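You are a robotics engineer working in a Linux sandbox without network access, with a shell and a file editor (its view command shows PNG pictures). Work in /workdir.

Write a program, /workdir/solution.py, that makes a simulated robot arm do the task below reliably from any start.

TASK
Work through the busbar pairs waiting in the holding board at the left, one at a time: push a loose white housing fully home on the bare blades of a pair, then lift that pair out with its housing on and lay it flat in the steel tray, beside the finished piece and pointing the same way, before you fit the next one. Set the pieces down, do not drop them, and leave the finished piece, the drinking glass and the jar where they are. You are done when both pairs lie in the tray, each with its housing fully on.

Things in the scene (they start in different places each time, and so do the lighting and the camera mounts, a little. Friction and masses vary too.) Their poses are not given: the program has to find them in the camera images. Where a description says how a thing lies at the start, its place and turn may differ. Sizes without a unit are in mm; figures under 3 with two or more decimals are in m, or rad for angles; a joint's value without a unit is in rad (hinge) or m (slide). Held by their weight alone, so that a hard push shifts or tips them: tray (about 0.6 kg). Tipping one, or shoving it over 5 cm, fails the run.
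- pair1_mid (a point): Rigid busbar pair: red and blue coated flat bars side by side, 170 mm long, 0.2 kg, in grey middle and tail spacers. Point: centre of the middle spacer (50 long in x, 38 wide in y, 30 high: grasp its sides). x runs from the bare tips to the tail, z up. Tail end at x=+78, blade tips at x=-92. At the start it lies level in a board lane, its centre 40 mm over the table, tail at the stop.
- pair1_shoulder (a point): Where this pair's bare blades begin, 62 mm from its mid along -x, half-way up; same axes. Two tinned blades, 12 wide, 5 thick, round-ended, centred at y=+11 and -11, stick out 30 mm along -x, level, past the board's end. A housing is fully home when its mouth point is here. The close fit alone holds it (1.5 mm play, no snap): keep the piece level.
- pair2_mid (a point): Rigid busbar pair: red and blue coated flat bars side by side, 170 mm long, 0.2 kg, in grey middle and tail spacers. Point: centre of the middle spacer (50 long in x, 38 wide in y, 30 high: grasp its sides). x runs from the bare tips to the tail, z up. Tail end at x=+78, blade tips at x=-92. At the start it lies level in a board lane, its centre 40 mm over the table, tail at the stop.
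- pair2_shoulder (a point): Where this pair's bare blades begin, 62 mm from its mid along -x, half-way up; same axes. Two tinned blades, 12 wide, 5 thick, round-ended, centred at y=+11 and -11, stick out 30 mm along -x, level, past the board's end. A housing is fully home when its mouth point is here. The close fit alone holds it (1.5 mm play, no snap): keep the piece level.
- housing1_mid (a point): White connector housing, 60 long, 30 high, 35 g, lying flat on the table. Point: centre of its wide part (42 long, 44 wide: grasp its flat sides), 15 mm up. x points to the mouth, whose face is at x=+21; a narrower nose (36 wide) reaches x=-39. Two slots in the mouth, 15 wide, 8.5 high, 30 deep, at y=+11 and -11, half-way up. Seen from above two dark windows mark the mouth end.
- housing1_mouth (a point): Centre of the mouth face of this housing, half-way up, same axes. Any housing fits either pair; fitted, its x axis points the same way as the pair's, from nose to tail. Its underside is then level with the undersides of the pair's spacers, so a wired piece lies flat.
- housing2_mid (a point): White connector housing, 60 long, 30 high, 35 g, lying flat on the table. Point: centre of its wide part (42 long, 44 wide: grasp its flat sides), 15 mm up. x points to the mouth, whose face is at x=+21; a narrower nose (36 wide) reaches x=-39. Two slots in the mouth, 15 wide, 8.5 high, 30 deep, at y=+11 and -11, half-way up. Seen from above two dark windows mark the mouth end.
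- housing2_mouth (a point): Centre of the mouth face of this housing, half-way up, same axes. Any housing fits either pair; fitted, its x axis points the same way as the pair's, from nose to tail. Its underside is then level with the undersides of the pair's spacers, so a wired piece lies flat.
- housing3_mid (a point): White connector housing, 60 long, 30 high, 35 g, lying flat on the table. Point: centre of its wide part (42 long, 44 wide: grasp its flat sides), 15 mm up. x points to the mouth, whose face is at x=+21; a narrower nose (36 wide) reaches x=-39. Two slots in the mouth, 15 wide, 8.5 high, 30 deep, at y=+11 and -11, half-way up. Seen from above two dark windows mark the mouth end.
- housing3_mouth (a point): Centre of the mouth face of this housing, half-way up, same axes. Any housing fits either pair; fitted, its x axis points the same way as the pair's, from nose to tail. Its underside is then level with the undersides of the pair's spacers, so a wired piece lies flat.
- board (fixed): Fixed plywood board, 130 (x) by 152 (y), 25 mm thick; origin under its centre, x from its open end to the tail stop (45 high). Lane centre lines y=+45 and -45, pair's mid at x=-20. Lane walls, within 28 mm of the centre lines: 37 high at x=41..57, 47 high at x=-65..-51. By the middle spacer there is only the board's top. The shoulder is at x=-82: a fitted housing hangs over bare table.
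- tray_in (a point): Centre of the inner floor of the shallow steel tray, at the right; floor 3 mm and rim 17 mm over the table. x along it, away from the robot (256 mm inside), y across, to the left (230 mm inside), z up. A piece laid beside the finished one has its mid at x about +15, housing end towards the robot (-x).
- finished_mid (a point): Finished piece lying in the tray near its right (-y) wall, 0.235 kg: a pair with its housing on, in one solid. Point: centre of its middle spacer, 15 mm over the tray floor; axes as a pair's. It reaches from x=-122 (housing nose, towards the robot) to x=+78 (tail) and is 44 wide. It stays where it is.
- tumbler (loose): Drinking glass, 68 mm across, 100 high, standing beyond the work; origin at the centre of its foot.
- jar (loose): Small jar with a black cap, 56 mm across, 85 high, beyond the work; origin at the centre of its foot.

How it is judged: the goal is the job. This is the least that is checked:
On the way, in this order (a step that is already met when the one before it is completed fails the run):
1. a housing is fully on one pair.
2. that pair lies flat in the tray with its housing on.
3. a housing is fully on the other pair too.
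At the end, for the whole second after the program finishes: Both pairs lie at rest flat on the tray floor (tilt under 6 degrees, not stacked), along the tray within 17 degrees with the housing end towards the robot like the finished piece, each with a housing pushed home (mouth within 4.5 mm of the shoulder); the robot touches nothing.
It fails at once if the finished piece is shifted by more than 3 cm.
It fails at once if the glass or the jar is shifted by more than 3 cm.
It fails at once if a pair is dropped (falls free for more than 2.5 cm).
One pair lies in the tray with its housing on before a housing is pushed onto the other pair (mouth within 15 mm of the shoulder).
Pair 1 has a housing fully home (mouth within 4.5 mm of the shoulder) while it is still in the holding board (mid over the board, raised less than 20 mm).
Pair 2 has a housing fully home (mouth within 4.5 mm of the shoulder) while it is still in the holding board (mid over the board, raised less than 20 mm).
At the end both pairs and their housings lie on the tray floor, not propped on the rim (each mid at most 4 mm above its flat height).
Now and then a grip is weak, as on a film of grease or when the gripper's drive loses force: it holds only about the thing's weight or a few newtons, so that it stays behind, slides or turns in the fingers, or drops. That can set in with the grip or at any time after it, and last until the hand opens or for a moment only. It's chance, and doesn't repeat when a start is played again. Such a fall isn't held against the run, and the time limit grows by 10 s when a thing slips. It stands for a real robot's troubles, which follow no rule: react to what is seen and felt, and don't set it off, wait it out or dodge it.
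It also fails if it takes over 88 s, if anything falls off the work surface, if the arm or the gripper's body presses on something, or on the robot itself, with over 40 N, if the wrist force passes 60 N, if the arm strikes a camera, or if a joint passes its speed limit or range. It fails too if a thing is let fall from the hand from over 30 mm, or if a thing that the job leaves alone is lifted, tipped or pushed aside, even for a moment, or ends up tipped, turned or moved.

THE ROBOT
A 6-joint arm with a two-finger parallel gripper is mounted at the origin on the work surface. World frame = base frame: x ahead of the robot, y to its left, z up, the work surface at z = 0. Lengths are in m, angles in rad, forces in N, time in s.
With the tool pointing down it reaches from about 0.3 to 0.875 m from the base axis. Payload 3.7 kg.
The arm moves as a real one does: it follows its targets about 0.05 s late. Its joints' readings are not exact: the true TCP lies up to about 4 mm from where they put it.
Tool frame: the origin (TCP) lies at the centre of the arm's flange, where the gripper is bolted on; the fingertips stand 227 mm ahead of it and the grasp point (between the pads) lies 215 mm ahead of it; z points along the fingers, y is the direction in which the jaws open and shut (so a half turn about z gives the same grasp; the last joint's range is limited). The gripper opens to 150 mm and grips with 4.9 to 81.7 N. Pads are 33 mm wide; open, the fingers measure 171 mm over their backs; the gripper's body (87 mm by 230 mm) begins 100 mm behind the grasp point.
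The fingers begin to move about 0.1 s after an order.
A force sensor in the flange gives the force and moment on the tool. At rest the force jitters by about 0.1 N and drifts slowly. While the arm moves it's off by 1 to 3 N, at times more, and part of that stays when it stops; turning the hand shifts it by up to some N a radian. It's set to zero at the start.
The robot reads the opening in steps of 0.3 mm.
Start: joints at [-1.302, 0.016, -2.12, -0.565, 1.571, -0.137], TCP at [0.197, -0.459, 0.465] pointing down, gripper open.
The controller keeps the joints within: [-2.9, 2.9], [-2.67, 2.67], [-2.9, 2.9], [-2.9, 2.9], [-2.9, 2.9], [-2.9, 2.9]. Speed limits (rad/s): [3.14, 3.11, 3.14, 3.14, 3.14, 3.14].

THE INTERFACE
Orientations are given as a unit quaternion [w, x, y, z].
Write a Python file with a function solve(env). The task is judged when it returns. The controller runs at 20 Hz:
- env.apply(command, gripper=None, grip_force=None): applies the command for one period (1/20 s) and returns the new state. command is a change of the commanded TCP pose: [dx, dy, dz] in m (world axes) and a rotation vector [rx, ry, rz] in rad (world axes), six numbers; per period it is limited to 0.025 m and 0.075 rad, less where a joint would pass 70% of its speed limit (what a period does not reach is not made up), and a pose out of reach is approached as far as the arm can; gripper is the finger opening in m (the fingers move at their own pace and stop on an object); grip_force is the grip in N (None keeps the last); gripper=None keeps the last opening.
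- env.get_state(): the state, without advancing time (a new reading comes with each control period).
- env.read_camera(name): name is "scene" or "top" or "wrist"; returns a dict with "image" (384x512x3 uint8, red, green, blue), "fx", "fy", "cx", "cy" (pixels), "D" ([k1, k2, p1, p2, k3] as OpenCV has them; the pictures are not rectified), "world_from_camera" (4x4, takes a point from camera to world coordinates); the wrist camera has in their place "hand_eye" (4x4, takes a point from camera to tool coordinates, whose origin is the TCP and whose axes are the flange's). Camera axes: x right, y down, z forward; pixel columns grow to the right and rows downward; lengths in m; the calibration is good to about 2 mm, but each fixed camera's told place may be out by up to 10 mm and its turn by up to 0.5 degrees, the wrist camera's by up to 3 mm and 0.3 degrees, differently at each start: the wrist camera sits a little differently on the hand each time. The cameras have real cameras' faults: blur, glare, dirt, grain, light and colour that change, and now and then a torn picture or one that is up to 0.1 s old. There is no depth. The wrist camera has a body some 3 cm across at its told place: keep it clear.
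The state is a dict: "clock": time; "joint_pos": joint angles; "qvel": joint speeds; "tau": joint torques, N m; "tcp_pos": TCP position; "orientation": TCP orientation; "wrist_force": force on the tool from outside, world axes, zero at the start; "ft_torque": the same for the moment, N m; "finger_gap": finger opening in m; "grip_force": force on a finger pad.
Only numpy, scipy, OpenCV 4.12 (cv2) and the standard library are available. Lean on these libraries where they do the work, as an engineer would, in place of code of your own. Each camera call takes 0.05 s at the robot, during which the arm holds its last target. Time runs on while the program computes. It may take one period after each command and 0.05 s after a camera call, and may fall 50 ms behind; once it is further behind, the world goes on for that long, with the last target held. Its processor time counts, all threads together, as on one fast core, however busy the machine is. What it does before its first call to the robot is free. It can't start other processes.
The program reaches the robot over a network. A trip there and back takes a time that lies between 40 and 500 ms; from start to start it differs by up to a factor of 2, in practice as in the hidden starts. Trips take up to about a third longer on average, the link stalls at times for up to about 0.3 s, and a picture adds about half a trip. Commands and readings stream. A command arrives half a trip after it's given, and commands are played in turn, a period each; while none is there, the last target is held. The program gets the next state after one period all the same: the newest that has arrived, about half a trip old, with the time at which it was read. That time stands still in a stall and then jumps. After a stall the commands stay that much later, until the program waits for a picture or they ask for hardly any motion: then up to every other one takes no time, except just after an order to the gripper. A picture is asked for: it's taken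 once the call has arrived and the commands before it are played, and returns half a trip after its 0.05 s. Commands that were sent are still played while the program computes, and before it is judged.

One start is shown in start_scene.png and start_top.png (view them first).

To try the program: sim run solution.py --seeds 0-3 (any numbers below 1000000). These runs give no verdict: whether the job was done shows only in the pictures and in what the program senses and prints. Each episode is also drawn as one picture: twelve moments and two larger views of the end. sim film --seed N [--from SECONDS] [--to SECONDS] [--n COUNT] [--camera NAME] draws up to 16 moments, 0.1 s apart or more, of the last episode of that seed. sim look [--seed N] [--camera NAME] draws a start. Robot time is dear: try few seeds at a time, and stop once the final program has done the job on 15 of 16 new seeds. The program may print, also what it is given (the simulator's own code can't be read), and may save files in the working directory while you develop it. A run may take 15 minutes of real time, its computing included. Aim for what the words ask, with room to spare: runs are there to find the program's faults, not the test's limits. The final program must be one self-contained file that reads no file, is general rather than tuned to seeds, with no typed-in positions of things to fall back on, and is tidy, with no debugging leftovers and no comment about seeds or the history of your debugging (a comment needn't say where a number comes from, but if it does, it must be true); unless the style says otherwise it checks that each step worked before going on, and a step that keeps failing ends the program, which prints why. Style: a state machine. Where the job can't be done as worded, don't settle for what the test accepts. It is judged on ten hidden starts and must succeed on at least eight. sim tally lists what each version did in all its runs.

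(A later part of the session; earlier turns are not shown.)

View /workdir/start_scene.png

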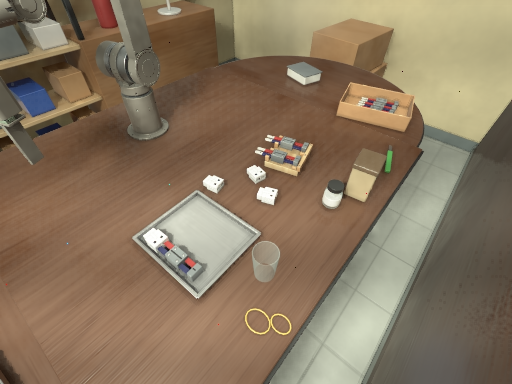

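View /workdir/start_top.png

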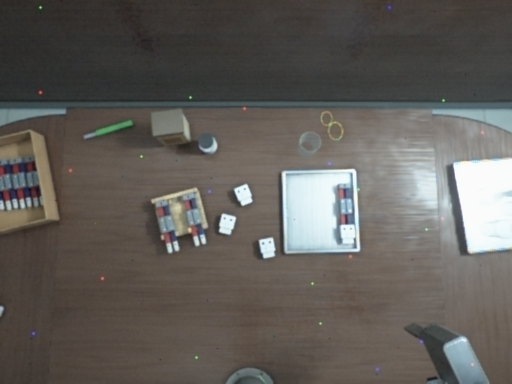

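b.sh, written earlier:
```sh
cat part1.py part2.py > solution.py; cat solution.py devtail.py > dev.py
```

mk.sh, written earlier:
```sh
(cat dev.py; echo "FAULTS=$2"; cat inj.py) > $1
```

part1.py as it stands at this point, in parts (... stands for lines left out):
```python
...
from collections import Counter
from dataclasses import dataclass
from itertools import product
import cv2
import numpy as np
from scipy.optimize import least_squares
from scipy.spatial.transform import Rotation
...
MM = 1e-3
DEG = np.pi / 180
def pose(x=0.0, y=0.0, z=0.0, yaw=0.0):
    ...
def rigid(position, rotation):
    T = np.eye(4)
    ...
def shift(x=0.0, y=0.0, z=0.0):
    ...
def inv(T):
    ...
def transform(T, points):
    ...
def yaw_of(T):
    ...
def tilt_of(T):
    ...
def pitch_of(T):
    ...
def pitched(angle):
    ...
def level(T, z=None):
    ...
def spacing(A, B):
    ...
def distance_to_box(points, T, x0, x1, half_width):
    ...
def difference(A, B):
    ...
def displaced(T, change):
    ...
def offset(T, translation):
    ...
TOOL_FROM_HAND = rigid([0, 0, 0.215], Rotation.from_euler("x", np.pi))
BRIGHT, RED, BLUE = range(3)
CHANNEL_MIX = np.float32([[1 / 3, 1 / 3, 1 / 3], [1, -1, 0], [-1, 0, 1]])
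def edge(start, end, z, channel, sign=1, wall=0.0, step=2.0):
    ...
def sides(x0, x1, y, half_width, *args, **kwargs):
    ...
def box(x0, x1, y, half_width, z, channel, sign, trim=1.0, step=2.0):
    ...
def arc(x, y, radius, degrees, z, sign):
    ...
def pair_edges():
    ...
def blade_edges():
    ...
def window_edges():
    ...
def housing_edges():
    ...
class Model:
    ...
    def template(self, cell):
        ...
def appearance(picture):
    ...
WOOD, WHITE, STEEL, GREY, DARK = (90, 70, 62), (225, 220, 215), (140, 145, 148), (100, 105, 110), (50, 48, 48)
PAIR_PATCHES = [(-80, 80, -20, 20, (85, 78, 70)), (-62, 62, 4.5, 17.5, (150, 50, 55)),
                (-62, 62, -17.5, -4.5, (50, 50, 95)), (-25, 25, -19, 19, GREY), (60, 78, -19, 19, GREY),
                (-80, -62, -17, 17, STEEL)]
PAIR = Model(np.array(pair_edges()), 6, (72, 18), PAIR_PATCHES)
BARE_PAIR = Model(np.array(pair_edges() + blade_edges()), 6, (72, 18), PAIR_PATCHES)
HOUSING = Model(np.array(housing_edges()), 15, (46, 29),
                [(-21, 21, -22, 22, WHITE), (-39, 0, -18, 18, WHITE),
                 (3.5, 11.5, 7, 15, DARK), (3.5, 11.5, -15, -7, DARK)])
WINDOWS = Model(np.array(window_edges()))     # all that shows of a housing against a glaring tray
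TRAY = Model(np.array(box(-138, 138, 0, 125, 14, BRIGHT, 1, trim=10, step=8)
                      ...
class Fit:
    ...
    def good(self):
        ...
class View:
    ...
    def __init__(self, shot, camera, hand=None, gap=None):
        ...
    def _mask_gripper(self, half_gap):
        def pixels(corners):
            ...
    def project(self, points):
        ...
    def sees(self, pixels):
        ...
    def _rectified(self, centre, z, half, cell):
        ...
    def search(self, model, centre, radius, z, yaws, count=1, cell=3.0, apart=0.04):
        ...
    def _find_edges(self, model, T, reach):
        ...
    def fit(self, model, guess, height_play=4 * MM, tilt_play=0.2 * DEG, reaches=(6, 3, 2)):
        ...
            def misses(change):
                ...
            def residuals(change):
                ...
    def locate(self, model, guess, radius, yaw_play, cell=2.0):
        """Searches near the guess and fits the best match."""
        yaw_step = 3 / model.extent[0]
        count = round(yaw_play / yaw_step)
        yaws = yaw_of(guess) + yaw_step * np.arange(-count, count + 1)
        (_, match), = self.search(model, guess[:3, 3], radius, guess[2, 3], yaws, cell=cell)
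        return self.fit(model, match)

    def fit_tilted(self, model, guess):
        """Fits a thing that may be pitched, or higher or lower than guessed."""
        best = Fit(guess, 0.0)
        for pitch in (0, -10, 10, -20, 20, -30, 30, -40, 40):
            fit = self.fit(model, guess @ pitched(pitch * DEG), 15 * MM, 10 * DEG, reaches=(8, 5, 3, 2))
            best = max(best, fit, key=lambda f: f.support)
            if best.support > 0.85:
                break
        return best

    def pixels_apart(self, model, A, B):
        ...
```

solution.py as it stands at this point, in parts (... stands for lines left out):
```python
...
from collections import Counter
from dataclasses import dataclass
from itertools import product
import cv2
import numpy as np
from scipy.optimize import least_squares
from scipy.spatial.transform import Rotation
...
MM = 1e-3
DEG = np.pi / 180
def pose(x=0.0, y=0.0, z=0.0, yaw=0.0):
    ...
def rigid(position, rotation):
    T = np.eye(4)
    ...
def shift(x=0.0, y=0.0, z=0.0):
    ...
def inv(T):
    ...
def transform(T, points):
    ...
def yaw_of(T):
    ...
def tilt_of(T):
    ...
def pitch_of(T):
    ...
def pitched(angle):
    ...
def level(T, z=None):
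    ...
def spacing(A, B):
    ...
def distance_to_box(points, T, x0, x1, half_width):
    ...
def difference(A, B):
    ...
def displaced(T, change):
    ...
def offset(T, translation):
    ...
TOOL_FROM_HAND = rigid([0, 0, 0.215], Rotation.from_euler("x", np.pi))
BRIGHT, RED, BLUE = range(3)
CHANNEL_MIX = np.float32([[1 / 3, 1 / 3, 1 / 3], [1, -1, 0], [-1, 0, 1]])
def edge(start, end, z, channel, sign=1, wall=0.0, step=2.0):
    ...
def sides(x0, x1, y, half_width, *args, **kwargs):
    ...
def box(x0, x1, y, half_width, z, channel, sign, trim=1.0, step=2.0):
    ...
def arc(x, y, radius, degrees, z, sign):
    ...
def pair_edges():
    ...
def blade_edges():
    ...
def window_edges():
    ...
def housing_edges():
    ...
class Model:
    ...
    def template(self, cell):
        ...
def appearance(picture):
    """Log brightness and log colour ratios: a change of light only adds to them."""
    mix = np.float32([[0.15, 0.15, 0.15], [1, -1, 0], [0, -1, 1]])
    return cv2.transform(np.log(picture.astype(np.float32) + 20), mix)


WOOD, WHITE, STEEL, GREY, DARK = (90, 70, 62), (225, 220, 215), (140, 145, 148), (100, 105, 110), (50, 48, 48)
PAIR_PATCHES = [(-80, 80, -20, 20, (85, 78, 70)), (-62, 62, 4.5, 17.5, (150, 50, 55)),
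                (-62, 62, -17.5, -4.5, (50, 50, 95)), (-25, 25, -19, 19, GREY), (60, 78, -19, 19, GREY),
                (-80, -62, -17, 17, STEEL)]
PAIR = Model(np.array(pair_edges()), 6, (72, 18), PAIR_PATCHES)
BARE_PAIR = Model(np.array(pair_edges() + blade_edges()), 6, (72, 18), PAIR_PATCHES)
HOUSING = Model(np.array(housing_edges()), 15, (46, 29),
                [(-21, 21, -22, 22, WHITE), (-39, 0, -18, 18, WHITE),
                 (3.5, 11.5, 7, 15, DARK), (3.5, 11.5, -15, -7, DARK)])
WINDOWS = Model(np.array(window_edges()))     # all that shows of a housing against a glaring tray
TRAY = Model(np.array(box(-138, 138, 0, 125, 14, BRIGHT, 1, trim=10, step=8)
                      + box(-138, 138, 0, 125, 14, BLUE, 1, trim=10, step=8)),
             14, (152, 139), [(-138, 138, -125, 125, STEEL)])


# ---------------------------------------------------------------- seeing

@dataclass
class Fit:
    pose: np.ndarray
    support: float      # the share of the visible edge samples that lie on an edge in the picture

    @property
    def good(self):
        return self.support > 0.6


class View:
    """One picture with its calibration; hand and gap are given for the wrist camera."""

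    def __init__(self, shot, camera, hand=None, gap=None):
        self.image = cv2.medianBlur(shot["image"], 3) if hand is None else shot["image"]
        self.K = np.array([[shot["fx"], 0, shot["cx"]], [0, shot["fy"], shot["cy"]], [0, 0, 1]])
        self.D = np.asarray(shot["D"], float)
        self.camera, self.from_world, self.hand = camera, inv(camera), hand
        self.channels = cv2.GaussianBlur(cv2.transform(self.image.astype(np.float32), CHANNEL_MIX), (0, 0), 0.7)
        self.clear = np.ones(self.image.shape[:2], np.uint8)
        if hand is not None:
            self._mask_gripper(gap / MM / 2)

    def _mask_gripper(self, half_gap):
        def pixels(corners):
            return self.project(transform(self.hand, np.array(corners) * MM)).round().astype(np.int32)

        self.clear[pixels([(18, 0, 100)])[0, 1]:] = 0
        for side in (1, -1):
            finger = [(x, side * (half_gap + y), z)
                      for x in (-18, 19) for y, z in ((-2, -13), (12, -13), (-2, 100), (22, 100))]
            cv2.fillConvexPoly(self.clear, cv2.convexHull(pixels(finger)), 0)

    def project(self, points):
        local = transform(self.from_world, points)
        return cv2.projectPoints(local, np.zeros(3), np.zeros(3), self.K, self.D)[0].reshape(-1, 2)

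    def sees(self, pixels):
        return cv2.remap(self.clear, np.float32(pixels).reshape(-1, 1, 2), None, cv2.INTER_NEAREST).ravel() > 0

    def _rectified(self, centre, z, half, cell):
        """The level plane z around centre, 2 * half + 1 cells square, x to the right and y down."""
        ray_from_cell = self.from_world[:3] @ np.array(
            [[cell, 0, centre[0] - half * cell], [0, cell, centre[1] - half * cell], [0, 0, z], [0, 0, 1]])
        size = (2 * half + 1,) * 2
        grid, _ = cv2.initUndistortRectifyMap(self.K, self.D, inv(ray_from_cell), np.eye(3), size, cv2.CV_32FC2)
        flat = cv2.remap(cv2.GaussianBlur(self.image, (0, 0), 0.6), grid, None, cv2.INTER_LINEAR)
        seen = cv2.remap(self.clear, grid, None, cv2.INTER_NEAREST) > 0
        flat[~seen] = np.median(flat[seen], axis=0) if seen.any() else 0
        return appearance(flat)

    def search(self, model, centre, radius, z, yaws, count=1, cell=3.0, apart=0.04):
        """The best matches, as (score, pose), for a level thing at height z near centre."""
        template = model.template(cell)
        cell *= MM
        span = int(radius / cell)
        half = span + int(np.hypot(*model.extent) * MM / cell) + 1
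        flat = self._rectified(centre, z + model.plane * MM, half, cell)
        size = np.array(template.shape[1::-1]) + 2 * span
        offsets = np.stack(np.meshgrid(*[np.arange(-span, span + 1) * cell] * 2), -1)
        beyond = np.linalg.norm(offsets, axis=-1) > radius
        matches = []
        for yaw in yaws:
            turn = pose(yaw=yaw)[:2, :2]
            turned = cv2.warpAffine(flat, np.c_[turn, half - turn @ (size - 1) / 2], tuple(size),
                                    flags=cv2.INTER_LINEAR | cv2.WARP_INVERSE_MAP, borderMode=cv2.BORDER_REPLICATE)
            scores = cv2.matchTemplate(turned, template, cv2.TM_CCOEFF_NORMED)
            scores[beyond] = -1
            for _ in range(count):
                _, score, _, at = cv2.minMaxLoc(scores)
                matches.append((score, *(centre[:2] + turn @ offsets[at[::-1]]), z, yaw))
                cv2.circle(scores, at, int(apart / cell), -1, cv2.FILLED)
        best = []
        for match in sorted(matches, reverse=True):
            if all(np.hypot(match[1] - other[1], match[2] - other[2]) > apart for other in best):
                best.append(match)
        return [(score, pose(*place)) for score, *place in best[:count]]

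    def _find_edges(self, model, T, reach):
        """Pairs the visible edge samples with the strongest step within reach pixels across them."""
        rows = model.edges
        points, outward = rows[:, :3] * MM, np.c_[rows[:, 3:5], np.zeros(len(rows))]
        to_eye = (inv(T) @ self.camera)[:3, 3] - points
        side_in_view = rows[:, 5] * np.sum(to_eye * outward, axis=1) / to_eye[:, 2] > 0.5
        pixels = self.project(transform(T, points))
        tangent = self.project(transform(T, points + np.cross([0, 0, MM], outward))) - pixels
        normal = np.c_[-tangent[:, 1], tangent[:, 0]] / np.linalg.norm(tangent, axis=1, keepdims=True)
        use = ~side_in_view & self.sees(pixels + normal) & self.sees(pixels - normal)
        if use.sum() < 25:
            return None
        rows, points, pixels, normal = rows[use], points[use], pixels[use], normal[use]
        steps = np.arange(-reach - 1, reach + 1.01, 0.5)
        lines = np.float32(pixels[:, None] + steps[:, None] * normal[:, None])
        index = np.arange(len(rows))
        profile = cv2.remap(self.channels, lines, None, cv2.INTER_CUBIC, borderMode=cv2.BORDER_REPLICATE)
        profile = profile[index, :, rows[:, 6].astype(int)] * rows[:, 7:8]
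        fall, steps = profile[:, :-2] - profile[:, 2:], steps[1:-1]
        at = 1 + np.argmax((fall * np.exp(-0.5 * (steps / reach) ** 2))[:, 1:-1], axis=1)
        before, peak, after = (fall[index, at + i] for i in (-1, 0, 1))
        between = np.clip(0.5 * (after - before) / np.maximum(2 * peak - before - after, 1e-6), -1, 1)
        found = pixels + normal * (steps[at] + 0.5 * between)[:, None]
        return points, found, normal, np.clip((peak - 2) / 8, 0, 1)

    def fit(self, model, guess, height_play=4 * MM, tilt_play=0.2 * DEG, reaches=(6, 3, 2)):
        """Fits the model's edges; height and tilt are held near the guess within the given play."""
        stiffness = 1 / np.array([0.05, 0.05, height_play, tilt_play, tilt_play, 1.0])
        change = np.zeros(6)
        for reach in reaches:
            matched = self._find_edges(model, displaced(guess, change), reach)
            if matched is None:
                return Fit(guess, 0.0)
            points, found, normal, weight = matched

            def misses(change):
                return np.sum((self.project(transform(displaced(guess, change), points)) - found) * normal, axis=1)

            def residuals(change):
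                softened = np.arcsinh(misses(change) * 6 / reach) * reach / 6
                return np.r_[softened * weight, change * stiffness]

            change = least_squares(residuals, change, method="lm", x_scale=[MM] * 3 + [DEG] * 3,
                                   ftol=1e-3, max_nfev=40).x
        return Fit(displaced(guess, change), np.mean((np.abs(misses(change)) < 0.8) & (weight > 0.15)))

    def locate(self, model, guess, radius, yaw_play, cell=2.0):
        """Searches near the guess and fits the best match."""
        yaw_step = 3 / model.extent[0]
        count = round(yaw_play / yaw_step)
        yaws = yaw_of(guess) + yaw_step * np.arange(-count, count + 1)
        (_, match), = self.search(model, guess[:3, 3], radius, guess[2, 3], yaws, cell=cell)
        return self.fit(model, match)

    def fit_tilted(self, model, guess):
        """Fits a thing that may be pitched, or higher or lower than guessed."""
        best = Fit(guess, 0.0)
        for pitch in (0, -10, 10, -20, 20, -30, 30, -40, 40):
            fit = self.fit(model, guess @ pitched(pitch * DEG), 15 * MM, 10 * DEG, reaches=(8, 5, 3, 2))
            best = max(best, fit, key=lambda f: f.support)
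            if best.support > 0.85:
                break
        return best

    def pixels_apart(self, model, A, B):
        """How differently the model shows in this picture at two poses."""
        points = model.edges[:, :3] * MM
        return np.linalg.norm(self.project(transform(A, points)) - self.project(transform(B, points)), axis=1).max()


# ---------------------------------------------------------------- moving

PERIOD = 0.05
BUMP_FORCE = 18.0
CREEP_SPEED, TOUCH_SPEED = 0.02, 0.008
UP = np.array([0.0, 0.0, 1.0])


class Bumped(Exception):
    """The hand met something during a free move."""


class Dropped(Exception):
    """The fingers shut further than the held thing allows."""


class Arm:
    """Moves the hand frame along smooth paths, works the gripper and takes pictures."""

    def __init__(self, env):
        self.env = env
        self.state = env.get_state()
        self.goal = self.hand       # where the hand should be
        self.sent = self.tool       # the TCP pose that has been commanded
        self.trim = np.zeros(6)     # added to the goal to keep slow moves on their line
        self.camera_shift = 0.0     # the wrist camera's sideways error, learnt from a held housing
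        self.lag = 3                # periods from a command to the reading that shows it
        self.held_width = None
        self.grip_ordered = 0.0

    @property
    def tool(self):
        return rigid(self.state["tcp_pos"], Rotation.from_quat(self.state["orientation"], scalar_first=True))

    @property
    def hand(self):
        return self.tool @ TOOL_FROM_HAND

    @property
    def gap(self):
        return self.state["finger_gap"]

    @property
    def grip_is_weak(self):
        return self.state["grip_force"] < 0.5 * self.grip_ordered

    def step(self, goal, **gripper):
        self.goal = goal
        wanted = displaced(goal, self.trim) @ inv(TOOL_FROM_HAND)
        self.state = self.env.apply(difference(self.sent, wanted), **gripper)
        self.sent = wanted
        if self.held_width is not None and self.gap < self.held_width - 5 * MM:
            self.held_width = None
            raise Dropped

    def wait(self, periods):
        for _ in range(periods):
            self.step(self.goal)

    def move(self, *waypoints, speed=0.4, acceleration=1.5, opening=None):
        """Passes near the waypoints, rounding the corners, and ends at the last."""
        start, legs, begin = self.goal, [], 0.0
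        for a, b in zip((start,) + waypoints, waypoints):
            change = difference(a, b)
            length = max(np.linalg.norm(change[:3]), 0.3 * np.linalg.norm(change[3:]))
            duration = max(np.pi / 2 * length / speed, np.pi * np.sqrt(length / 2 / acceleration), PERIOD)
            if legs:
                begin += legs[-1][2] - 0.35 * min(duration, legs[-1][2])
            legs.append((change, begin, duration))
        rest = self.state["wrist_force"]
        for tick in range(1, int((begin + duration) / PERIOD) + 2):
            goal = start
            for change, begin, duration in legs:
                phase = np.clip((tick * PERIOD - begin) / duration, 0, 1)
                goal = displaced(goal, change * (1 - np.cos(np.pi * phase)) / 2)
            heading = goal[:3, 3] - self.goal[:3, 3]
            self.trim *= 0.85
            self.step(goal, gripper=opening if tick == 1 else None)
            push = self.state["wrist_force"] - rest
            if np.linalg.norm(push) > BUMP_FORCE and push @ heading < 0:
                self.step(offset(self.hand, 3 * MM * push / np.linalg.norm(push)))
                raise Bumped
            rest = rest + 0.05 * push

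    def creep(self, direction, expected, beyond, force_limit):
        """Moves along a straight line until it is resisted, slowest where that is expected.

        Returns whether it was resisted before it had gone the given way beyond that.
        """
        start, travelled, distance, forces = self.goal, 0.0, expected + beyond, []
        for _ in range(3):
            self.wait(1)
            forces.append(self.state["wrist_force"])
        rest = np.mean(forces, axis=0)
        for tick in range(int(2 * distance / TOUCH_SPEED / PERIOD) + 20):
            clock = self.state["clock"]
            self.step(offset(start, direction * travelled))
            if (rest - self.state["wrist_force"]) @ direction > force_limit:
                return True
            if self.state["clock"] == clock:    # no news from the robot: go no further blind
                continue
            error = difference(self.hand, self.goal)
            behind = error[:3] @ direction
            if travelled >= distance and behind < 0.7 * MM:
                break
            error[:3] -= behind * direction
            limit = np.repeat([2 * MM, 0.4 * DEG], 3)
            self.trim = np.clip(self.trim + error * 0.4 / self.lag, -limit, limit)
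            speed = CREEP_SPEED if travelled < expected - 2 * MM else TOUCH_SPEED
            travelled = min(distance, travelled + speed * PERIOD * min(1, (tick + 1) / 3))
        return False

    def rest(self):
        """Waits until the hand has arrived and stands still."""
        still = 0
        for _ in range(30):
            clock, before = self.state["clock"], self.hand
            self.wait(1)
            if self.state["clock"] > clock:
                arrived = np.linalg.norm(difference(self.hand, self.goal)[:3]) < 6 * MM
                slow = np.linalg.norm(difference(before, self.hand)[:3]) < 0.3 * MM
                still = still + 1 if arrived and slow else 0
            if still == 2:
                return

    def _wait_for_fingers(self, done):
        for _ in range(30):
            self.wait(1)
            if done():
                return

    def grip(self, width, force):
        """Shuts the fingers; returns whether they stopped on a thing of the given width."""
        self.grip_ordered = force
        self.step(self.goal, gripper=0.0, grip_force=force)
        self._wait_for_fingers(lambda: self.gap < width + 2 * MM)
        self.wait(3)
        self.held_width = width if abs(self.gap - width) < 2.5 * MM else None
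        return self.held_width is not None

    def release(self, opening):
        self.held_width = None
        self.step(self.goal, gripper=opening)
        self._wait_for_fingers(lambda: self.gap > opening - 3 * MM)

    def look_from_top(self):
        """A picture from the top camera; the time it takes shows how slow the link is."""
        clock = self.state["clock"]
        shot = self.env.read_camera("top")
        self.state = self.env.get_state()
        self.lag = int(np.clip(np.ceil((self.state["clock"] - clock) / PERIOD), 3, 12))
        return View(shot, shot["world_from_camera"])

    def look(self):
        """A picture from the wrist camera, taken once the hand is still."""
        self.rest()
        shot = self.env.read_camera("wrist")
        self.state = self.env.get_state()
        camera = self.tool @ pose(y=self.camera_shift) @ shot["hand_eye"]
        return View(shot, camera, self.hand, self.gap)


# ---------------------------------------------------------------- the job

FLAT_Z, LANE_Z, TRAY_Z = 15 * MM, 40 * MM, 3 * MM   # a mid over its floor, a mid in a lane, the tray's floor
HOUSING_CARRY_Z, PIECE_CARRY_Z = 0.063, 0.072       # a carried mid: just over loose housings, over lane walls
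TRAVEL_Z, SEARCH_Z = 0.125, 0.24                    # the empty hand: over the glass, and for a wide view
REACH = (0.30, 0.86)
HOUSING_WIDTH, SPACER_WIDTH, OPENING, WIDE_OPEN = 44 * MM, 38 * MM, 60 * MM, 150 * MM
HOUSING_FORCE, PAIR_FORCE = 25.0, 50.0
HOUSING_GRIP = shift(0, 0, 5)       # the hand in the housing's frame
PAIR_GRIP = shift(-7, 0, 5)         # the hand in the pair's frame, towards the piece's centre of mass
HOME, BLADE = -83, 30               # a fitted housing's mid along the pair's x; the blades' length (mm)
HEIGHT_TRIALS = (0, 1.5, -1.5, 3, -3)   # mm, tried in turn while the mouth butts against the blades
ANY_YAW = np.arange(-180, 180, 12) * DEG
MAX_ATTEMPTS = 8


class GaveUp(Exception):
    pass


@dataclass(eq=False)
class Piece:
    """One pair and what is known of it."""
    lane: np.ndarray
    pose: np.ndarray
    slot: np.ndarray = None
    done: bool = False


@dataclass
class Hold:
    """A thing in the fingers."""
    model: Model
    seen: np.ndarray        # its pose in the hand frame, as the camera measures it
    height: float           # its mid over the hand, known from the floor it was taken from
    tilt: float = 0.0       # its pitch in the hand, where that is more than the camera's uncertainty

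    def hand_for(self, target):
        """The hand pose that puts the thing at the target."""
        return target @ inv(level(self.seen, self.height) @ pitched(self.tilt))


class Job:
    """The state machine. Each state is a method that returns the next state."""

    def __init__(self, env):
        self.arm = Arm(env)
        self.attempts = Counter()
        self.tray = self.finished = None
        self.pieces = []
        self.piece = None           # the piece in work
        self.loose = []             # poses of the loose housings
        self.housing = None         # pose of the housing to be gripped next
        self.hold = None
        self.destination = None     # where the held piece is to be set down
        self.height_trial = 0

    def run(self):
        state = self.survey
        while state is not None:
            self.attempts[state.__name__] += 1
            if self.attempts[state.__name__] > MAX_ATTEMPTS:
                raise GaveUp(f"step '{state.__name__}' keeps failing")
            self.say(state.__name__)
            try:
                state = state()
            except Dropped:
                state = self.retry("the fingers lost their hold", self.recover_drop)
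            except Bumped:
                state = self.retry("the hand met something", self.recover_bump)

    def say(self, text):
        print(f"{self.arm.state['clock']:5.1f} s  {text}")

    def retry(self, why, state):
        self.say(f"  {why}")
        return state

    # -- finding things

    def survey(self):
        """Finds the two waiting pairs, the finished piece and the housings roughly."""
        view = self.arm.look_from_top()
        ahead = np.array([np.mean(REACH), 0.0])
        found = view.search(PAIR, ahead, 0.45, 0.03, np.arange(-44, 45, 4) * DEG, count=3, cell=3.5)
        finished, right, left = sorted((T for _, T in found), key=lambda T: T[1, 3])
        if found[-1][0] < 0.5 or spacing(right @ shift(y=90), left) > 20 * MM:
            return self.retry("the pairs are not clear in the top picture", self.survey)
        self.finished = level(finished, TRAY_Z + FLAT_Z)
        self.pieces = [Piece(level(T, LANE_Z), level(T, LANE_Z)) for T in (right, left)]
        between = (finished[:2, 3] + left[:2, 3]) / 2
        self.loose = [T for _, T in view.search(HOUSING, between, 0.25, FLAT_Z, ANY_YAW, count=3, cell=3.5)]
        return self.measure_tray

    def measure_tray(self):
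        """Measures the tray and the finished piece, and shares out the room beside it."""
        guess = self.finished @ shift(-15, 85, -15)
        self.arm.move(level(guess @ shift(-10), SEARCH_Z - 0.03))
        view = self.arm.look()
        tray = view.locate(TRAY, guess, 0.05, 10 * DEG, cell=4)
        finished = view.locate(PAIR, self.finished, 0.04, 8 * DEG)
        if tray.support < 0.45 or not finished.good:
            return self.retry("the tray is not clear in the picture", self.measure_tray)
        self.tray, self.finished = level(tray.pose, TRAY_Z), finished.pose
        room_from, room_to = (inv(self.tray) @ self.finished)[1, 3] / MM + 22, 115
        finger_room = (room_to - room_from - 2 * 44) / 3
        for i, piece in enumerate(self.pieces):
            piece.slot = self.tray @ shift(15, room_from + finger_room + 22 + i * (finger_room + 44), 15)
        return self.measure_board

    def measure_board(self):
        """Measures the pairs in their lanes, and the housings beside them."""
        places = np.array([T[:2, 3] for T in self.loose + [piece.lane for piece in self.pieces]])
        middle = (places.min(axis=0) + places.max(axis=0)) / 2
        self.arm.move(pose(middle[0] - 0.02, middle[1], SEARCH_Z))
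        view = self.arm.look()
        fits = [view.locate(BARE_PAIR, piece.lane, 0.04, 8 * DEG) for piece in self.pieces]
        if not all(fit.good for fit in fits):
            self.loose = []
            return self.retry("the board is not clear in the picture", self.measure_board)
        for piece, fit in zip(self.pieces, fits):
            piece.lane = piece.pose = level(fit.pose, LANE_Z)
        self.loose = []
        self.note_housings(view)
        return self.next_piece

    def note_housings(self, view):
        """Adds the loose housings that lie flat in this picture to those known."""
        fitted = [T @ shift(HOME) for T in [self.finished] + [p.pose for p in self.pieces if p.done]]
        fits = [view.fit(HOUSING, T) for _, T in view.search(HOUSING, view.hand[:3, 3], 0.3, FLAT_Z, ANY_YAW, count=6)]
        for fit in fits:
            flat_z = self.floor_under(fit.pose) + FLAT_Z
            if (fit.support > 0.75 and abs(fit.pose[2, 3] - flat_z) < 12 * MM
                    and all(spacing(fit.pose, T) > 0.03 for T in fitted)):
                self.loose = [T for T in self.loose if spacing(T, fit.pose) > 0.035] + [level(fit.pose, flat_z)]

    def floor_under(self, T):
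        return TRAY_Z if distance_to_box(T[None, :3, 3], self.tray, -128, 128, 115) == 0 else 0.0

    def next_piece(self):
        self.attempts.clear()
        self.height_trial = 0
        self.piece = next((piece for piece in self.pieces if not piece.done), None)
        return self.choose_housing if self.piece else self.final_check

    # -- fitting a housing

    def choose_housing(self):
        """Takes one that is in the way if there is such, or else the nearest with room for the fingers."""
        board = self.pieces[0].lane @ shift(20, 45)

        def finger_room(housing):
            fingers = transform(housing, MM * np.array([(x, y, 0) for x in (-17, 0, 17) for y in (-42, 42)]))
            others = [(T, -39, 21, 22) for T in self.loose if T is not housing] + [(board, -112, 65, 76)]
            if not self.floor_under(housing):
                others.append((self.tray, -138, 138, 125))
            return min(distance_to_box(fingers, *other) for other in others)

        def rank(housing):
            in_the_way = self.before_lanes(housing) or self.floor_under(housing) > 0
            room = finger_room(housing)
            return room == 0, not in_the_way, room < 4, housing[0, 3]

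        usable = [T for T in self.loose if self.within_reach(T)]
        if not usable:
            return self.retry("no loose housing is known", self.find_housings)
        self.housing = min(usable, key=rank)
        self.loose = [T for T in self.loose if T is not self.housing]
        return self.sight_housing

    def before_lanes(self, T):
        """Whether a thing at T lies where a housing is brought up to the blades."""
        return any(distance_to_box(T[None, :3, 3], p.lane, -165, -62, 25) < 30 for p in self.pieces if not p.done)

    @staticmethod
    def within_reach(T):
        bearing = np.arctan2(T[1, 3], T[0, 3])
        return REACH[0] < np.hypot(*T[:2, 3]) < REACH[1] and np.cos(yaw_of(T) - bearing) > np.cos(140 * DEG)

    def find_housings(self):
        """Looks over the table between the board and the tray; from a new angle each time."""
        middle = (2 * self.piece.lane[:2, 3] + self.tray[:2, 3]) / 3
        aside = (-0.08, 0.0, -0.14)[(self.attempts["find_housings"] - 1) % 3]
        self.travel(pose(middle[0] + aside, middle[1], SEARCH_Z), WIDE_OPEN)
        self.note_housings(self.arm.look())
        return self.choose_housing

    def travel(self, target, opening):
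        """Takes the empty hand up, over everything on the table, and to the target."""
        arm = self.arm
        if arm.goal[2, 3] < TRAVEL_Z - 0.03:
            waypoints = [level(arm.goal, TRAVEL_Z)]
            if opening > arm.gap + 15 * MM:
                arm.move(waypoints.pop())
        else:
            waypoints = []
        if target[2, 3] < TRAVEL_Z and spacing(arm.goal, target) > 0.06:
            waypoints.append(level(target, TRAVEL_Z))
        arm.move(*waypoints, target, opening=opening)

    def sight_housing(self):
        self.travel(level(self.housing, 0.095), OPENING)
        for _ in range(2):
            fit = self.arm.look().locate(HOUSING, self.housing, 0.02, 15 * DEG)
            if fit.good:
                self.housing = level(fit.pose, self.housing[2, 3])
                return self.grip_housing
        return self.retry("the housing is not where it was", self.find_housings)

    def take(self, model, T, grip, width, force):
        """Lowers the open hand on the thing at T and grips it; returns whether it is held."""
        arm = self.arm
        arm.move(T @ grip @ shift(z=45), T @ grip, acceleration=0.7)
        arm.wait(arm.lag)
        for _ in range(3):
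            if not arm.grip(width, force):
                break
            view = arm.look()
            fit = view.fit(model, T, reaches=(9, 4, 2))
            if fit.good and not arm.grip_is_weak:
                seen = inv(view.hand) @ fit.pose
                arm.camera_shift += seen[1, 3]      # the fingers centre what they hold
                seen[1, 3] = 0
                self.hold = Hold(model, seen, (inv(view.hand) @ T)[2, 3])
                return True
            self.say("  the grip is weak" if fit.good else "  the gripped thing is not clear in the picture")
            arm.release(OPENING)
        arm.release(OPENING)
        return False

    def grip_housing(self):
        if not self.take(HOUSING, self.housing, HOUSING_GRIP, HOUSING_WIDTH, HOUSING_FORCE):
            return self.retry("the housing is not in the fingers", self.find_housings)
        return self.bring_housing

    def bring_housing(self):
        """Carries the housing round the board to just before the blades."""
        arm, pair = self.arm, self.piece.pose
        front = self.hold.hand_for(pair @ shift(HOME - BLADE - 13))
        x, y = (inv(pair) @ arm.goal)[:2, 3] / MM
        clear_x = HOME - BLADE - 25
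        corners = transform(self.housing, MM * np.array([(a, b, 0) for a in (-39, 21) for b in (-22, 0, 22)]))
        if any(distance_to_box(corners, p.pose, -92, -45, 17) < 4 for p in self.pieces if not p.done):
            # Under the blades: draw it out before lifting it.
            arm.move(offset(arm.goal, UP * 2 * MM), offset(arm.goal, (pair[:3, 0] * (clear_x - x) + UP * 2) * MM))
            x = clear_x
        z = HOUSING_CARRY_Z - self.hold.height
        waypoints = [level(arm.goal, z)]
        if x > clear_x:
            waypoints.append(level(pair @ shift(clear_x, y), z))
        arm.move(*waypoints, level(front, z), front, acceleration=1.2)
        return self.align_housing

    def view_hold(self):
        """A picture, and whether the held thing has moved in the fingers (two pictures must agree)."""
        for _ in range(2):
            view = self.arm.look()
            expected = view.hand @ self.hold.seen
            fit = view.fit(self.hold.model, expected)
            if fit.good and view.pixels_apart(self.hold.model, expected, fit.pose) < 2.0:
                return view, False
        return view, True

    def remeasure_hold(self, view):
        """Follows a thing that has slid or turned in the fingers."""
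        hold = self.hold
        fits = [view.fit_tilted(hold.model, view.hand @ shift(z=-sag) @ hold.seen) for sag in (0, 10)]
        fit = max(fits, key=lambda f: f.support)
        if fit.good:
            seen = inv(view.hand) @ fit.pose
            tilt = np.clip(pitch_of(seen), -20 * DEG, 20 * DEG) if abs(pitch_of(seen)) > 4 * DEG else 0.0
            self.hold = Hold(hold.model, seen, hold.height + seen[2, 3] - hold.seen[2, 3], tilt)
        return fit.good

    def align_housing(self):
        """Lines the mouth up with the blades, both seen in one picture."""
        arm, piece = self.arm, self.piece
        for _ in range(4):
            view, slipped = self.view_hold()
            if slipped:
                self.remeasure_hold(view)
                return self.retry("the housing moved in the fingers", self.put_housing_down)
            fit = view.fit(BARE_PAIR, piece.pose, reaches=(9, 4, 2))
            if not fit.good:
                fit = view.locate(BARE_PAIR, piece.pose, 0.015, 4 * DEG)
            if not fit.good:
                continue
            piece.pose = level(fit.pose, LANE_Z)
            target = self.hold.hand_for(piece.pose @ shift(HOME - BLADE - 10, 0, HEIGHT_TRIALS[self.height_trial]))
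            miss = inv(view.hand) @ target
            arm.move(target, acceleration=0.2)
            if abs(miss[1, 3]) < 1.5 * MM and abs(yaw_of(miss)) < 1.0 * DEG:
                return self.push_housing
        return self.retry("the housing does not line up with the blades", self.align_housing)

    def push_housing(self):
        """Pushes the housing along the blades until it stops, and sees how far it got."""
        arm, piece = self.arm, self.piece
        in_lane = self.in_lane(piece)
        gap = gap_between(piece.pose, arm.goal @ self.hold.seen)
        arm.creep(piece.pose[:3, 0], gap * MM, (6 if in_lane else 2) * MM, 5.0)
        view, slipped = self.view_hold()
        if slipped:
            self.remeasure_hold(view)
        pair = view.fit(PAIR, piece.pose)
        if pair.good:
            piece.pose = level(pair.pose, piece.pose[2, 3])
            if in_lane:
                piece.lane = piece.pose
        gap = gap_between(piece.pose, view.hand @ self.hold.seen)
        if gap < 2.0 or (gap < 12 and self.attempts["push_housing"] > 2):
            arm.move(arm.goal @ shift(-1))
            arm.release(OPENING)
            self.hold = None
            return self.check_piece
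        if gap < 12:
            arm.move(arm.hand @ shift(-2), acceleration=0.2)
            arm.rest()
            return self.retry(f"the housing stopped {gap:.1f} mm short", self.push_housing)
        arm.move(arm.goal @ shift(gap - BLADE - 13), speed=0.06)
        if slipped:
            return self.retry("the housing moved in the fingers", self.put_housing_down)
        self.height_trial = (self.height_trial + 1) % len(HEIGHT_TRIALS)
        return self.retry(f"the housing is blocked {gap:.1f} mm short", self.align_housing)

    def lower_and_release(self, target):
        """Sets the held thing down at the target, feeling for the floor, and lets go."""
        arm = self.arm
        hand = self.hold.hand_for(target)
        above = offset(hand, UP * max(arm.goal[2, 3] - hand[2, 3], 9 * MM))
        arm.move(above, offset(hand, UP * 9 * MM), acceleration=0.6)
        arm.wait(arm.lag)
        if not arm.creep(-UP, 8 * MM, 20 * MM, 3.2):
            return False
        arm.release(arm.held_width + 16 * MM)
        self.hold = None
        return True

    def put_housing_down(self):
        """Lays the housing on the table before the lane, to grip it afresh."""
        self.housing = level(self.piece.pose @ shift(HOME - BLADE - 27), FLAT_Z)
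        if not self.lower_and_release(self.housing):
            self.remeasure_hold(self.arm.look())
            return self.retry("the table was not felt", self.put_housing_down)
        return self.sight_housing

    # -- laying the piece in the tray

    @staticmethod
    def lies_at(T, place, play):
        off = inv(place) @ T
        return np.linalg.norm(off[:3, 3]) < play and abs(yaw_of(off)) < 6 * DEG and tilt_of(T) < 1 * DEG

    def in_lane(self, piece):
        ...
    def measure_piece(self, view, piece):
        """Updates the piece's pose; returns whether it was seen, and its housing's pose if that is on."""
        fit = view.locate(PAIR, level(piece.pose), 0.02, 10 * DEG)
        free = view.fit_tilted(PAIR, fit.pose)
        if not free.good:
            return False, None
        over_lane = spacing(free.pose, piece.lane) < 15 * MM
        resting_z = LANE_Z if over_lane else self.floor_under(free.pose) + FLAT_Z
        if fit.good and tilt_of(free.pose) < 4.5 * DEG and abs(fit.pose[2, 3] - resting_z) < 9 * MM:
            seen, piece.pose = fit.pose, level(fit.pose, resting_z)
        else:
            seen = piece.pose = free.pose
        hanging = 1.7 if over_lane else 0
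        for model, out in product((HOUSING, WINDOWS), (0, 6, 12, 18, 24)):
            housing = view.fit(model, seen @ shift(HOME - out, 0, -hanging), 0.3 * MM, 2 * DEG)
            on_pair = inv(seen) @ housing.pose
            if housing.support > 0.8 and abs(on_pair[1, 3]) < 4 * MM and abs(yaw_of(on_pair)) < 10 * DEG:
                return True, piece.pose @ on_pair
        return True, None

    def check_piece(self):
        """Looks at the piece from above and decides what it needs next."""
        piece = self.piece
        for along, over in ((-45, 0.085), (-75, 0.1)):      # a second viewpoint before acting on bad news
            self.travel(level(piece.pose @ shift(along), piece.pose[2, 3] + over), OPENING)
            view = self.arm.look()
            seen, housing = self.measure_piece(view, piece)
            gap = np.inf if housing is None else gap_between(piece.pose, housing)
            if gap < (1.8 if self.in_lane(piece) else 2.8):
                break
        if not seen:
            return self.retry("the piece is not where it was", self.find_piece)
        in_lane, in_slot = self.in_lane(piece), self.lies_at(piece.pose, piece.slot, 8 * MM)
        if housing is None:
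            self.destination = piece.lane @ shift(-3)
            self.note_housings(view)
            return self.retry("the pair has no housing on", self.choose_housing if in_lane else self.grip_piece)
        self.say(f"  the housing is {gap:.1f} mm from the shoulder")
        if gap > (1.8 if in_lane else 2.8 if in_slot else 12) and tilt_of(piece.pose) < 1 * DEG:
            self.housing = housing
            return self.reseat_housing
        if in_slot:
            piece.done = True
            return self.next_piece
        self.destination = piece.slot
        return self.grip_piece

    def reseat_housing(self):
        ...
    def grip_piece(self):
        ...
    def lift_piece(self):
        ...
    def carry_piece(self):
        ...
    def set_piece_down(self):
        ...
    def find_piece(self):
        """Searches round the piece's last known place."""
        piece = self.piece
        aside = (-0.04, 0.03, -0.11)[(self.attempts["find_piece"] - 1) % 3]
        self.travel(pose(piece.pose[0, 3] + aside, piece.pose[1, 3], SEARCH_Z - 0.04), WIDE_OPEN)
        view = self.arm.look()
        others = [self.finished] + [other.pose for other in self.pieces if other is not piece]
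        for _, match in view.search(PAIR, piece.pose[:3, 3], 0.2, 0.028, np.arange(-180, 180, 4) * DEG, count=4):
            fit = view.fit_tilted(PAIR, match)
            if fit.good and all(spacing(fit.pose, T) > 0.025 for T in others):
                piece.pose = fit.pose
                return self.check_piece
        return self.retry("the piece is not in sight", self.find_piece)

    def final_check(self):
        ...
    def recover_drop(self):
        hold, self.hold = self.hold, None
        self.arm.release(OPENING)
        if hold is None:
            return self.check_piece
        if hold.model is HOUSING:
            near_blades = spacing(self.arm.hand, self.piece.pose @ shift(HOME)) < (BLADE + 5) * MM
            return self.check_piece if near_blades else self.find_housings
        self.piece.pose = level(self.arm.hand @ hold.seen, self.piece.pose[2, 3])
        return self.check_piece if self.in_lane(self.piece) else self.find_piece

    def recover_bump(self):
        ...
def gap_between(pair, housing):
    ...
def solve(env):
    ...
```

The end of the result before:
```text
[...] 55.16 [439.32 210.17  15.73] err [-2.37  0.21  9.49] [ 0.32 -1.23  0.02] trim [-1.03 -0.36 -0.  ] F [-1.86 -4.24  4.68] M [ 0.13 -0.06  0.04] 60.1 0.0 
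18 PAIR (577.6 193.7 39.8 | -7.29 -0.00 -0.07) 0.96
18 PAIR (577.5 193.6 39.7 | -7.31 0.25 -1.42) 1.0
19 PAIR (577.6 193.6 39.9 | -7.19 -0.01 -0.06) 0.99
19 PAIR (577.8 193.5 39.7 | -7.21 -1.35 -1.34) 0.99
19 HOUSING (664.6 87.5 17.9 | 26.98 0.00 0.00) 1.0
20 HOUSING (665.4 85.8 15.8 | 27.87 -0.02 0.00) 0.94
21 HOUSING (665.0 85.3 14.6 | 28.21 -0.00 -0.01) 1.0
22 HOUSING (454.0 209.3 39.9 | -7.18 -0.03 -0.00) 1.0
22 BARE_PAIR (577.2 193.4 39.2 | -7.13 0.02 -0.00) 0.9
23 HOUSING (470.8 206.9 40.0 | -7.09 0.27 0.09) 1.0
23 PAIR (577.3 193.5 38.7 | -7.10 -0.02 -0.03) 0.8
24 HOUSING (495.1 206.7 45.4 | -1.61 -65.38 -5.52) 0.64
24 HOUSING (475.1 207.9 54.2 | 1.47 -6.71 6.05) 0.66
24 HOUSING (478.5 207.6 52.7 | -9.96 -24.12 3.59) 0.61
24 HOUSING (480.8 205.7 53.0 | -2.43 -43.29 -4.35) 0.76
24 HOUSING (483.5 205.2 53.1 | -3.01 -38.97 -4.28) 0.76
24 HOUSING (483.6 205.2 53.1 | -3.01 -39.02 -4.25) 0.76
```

```bash
cd /workdir; python3 - <<'E'
def sub(s,a,b):
    assert s.count(a)==1,(s.count(a),a)
    return s.replace(a,b)
s=open('part1.py').read()
s=sub(s,'''    def fit_tilted(self, model, guess):
        """Fits a thing that may be pitched, or higher or lower than guessed."""
        best = Fit(guess, 0.0)
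        for pitch in (0, -10, 10, -20, 20, -30, 30, -40, 40):
            fit = self.fit(model, guess @''','''    def fit_tilted_pair(self, guess):
        """Fits a pair that may be pitched, or higher or lower than guessed."""
        best = Fit(guess, 0.0)
        for pitch in (0, -10, 10, -20, 20, -30, 30):
            fit = self.fit(PAIR, guess @''')
open('part1.py','w').write(s)
s=open('part2.py').read()
s=sub(s,"BUMP_FORCE = 18.0\n","CONTACT_FORCE, BUMP_FORCE, YIELD_FORCE = 12.0, 18.0, 25.0\n")
s=sub(s,"        self.held_width = None\n        self.grip_ordered = 0.0\n","        self.free_force = self.state[\"wrist_force\"]     # the sensor's reading when nothing is touched\n        self.held_width = None\n        self.grip_ordered = 0.0\n")
s=sub(s,'''    @property
    def grip_is_weak''','''    @property
    def contact(self):
        return self.state["wrist_force"] - self.free_force

    @property
    def grip_is_weak''')
s=sub(s,'''        for _ in range(periods):
            self.step(self.goal)
''','''        """Holds still, but gives way to a hard contact."""
        for _ in range(periods):
            force = np.linalg.norm(self.contact)
            self.step(offset(self.goal, 0.4 * MM * self.contact / force) if force > YIELD_FORCE else self.goal)
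''')
s=sub(s,'''        rest = self.state["wrist_force"]
        for tick in range(1,''','''        for tick in range(1,''')
s=sub(s,'''            push = self.state["wrist_force"] - rest
            if np.linalg.norm(push) > BUMP_FORCE and push @ heading < 0:
                self.step(offset(self.hand, 3 * MM * push / np.linalg.norm(push)))
                raise Bumped
            rest = rest + 0.05 * push
''','''            force = np.linalg.norm(self.contact)
            if force < CONTACT_FORCE:
                self.free_force = self.free_force + 0.15 * self.contact
            elif force > BUMP_FORCE and self.contact @ heading < -0.3 * force * np.linalg.norm(heading):
                self.step(offset(self.hand, 3 * MM * self.contact / force))
                raise Bumped
''')
s=sub(s,'''            if (rest - self.state["wrist_force"]) @ direction > force_limit:
                return True''','''            push = self.state["wrist_force"] - rest
            if -push @ direction > force_limit or np.linalg.norm(push) > CONTACT_FORCE:
                self.step(offset(self.goal, -0.6 * MM * direction))
                return True''')
s=sub(s,'''        corners = transform(self.housing, MM * np.array([(a, b, 0) for a in (-39, 21) for b in (-22, 0, 22)]))
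        if any(distance_to_box(corners, p.pose, -92, -45, 17) < 4 for p in self.pieces if not p.done):
            # Under the blades: draw it out before lifting it.
            arm.move(offset(arm.goal, UP * 2 * MM), offset(arm.goal, (pair[:3, 0] * (clear_x - x) + UP * 2) * MM))
            x = clear_x
''','')
s=sub(s,'''        clear_x = HOME - BLADE - 25
''','')
s=s.replace("clear_x","CLEAR_X")
s=sub(s,"HEIGHT_TRIALS =","CLEAR_X = HOME - BLADE - 27         # a housing's mid there is well clear of the blades\nHEIGHT_TRIALS =")
s=sub(s,"shift(HOME - BLADE - 27), FLAT_Z)","shift(CLEAR_X), FLAT_Z)")
s=sub(s,'''        fits = [view.fit_tilted(hold.model, view.hand @ shift(z=-sag) @ hold.seen) for sag in (0, 10)]
        fit = max(fits, key=lambda f: f.support)
        if fit.good:
            seen = inv(view.hand) @ fit.pose
            tilt = np.clip(pitch_of(seen), -20 * DEG, 20 * DEG) if abs(pitch_of(seen)) > 4 * DEG else 0.0
            self.hold = Hold(hold.model, seen, hold.height + seen[2, 3] - hold.seen[2, 3], tilt)
        return fit.good
''','''        guess = view.hand @ hold.seen
        if hold.model is PAIR:
            fits = [view.fit_tilted_pair(offset(guess, -UP * sag * MM)) for sag in (0, 10)]
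        else:       # too little of a held housing shows to tell its pitch
            fits = [view.fit(HOUSING, guess @ shift(-back), reaches=(9, 4, 2)) for back in (0, 6)]
        fit = max(fits, key=lambda f: f.support)
        if fit.support > 0.75:
            seen = inv(view.hand) @ fit.pose
            tilt = np.clip(pitch_of(seen), -20 * DEG, 20 * DEG) if abs(pitch_of(seen)) > 4 * DEG else 0.0
            self.hold = Hold(hold.model, seen, hold.height + seen[2, 3] - hold.seen[2, 3], tilt)
''')
s=s.replace("view.fit_tilted(PAIR, ","view.fit_tilted_pair(")
s=sub(s,'''            arm.move(arm.goal @ shift(-1))
            arm.release(OPENING)''','''            arm.release(OPENING)''')
s=sub(s,'''    # -- laying the piece in the tray
''','''    def clear_lane(self):
        """Draws a housing that has fallen before the lane out from under the blades."""
        arm, pair = self.arm, self.piece.pose
        self.travel(level(pair @ shift(CLEAR_X), 0.11), OPENING)
        fit = arm.look().locate(HOUSING, level(pair @ shift(HOME - 25), FLAT_Z), 0.04, 30 * DEG)
        if fit.support < 0.5 or abs(fit.pose[2, 3] - FLAT_Z) > 12 * MM:
            return self.find_housings
        fallen = level(fit.pose, FLAT_Z)
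        self.loose = [T for T in self.loose if spacing(T, fallen) > 0.035]
        hand = fallen @ HOUSING_GRIP
        arm.move(level(hand, 0.08), hand, acceleration=0.5)
        arm.rest()
        if not arm.grip(HOUSING_WIDTH, HOUSING_FORCE):
            arm.release(OPENING)
            return self.retry("the fallen housing is not in the fingers", self.find_housings)
        back = pair[:3, 0] * min(0, CLEAR_X * MM - (inv(pair) @ fallen)[0, 3])
        arm.move(offset(hand, UP * 2 * MM), offset(hand, back + UP * 2 * MM), acceleration=0.5)
        arm.release(OPENING)
        self.housing = offset(fallen, back)
        return self.sight_housing

    # -- laying the piece in the tray
''')
s=sub(s,'self.choose_housing if in_lane else self.grip_piece','self.clear_lane if in_lane else self.grip_piece')
s=sub(s,"< (BLADE + 5) * MM","< (BLADE + 20) * MM")
s=sub(s,'''            if fit.good and all(spacing(fit.pose, T) > 0.025 for T in others):''','''            if fit.good and all(distance_to_box(fit.pose[None, :3, 3], T, -122, 78, 0) > 20 for T in others):''')
s=sub(s,'''        if hold is None:
            return self.check_piece''','''        if hold is None:
            return self.clear_lane''')
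open('part2.py','w').write(s)
E
sh b.sh
sh mk.sh fb.py "[('carry_piece',1,0,'shake',0)]"
sh mk.sh fc.py "[('push_housing',1,17,'open',8),('push_housing',3,27,'open',8)]"
sim run fb.py --seeds 10 | tr -s ' \n' ' '; echo; sim run fc.py --seeds 12 | tr -s ' \n' ' '
```

```text
seed 10: ran (93.07 s, 1.87 s of it while the program computed) peaks (forces smoothed over 0.04 s; joint_speed as a share of its limit): {'wrist_N': 11.48, 'joint_speed': 0.7} printed: 0.0 s survey 0.1 s measure_tray 2.8 s measure_board 4.9 s next_piece 4.9 s choose_housing 4.9 s sight_housing 6.8 s grip_housing 8.5 s bring_housing 10.5 s align_housing 11.4 s push_housing 14.9 s check_piece 16.1 s the housing is -0.0 mm from the shoulder 16.1 s grip_piece 18.0 s lift_piece INJECT shake 22.2 s carry_piece 25.7 s set_piece_down 27.6 s check_piece 30.1 s the pair has no housing on 30.1 s grip_piece 32.5 s lift_piece 34.3 s carry_piece 37.2 s set_piece_down 39.4 s check_piece 41.8 s the pair has no housing on 41.8 s clear_lane 46.8 s sight_housing 48.2 s grip_housing 49.9 s bring_housing 50.9 s align_housing 51.8 s push_housing 55.8 s check_piece 57.1 s the housing is -0.4 mm from the shoulder 57.1 s grip_piece 59.0 s lift_piece 60.5 s carry_piece 64.2 s set_piece_down 66.4 s check_piece 67.8 s the housing is 1.3 mm from the shoulder 67.8 s next_piece 67.8 s choose_housing 67.8 s sight_housing 70.2 s grip_housing 72.0 s bring_housing 74.1 s align_housing 74.9 s push_housing 78.0 s check_piece 79.3 s the housing is 0.2 mm from the shoulder 79.3 s grip_piece 81.2 s lift_piece 83.0 s carry_piece 86.6 s set_piece_down 88.9 s check_piece 90.3 s the housing is 1.2 mm from the shoulder 90.3 s next_piece 90.3 s final_check 91.6 s both pieces lie in the tray with their housings on log 2ed67 seed 10 drawn, picture: /workdir/pics/film_21_10.png 1 run 
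seed 12: ran (81.44 s, 0.97 s of it while the program computed) peaks (forces smoothed over 0.04 s; joint_speed as a share of its limit): {'wrist_N': 23.29, 'joint_speed': 0.41} printed: 0.0 s survey 0.1 s measure_tray 2.7 s measure_board 5.0 s next_piece 5.0 s choose_housing 5.0 s sight_housing 6.8 s grip_housing 8.5 s bring_housing 10.3 s align_housing 11.2 s push_housing INJECT open push_housing 14.1 s the housing moved in the fingers 14.1 s put_housing_down 15.8 s sight_housing 17.2 s grip_housing 18.9 s bring_housing 19.9 s align_housing 20.8 s push_housing 23.8 s check_piece 25.1 s the housing is 0.4 mm from the shoulder 25.1 s grip_piece 27.0 s lift_piece 28.4 s carry_piece 32.2 s set_piece_down 34.5 s check_piece 36.0 s the housing is 0.9 mm from the shoulder 36.0 s next_piece 36.0 s choose_housing 36.0 s sight_housing 37.8 s grip_housing 39.5 s bring_housing 42.1 s align_housing 43.0 s push_housing INJECT open push_housing 46.1 s the housing stopped 5.6 mm short 46.1 s push_housing 47.7 s the housing stopped 5.2 mm short 47.7 s push_housing 49.3 s check_piece 51.6 s the housing is 14.1 mm from the shoulder 51.6 s reseat_housing 53.9 s push_housing 55.7 s the housing moved in the fingers 55.7 s put_housing_down 57.6 s sight_housing 59.0 s grip_housing 60.7 s bring_housing 61.7 s align_housing 62.5 s push_housing 66.1 s check_piece 67.3 s the housing is 0.4 mm from the shoulder 67.3 s grip_piece 69.4 s lift_piece 71.1 s carry_piece 74.9 s set_piece_down 77.3 s check_piece 78.7 s the housing is 0.6 mm from the shoulder 78.7 s next_piece 78.7 s final_check 80.0 s both pieces lie in the tray with their housings on log 38ad2 seed 12 drawn, picture: /workdir/pics/film_22_12.png 1 run
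```

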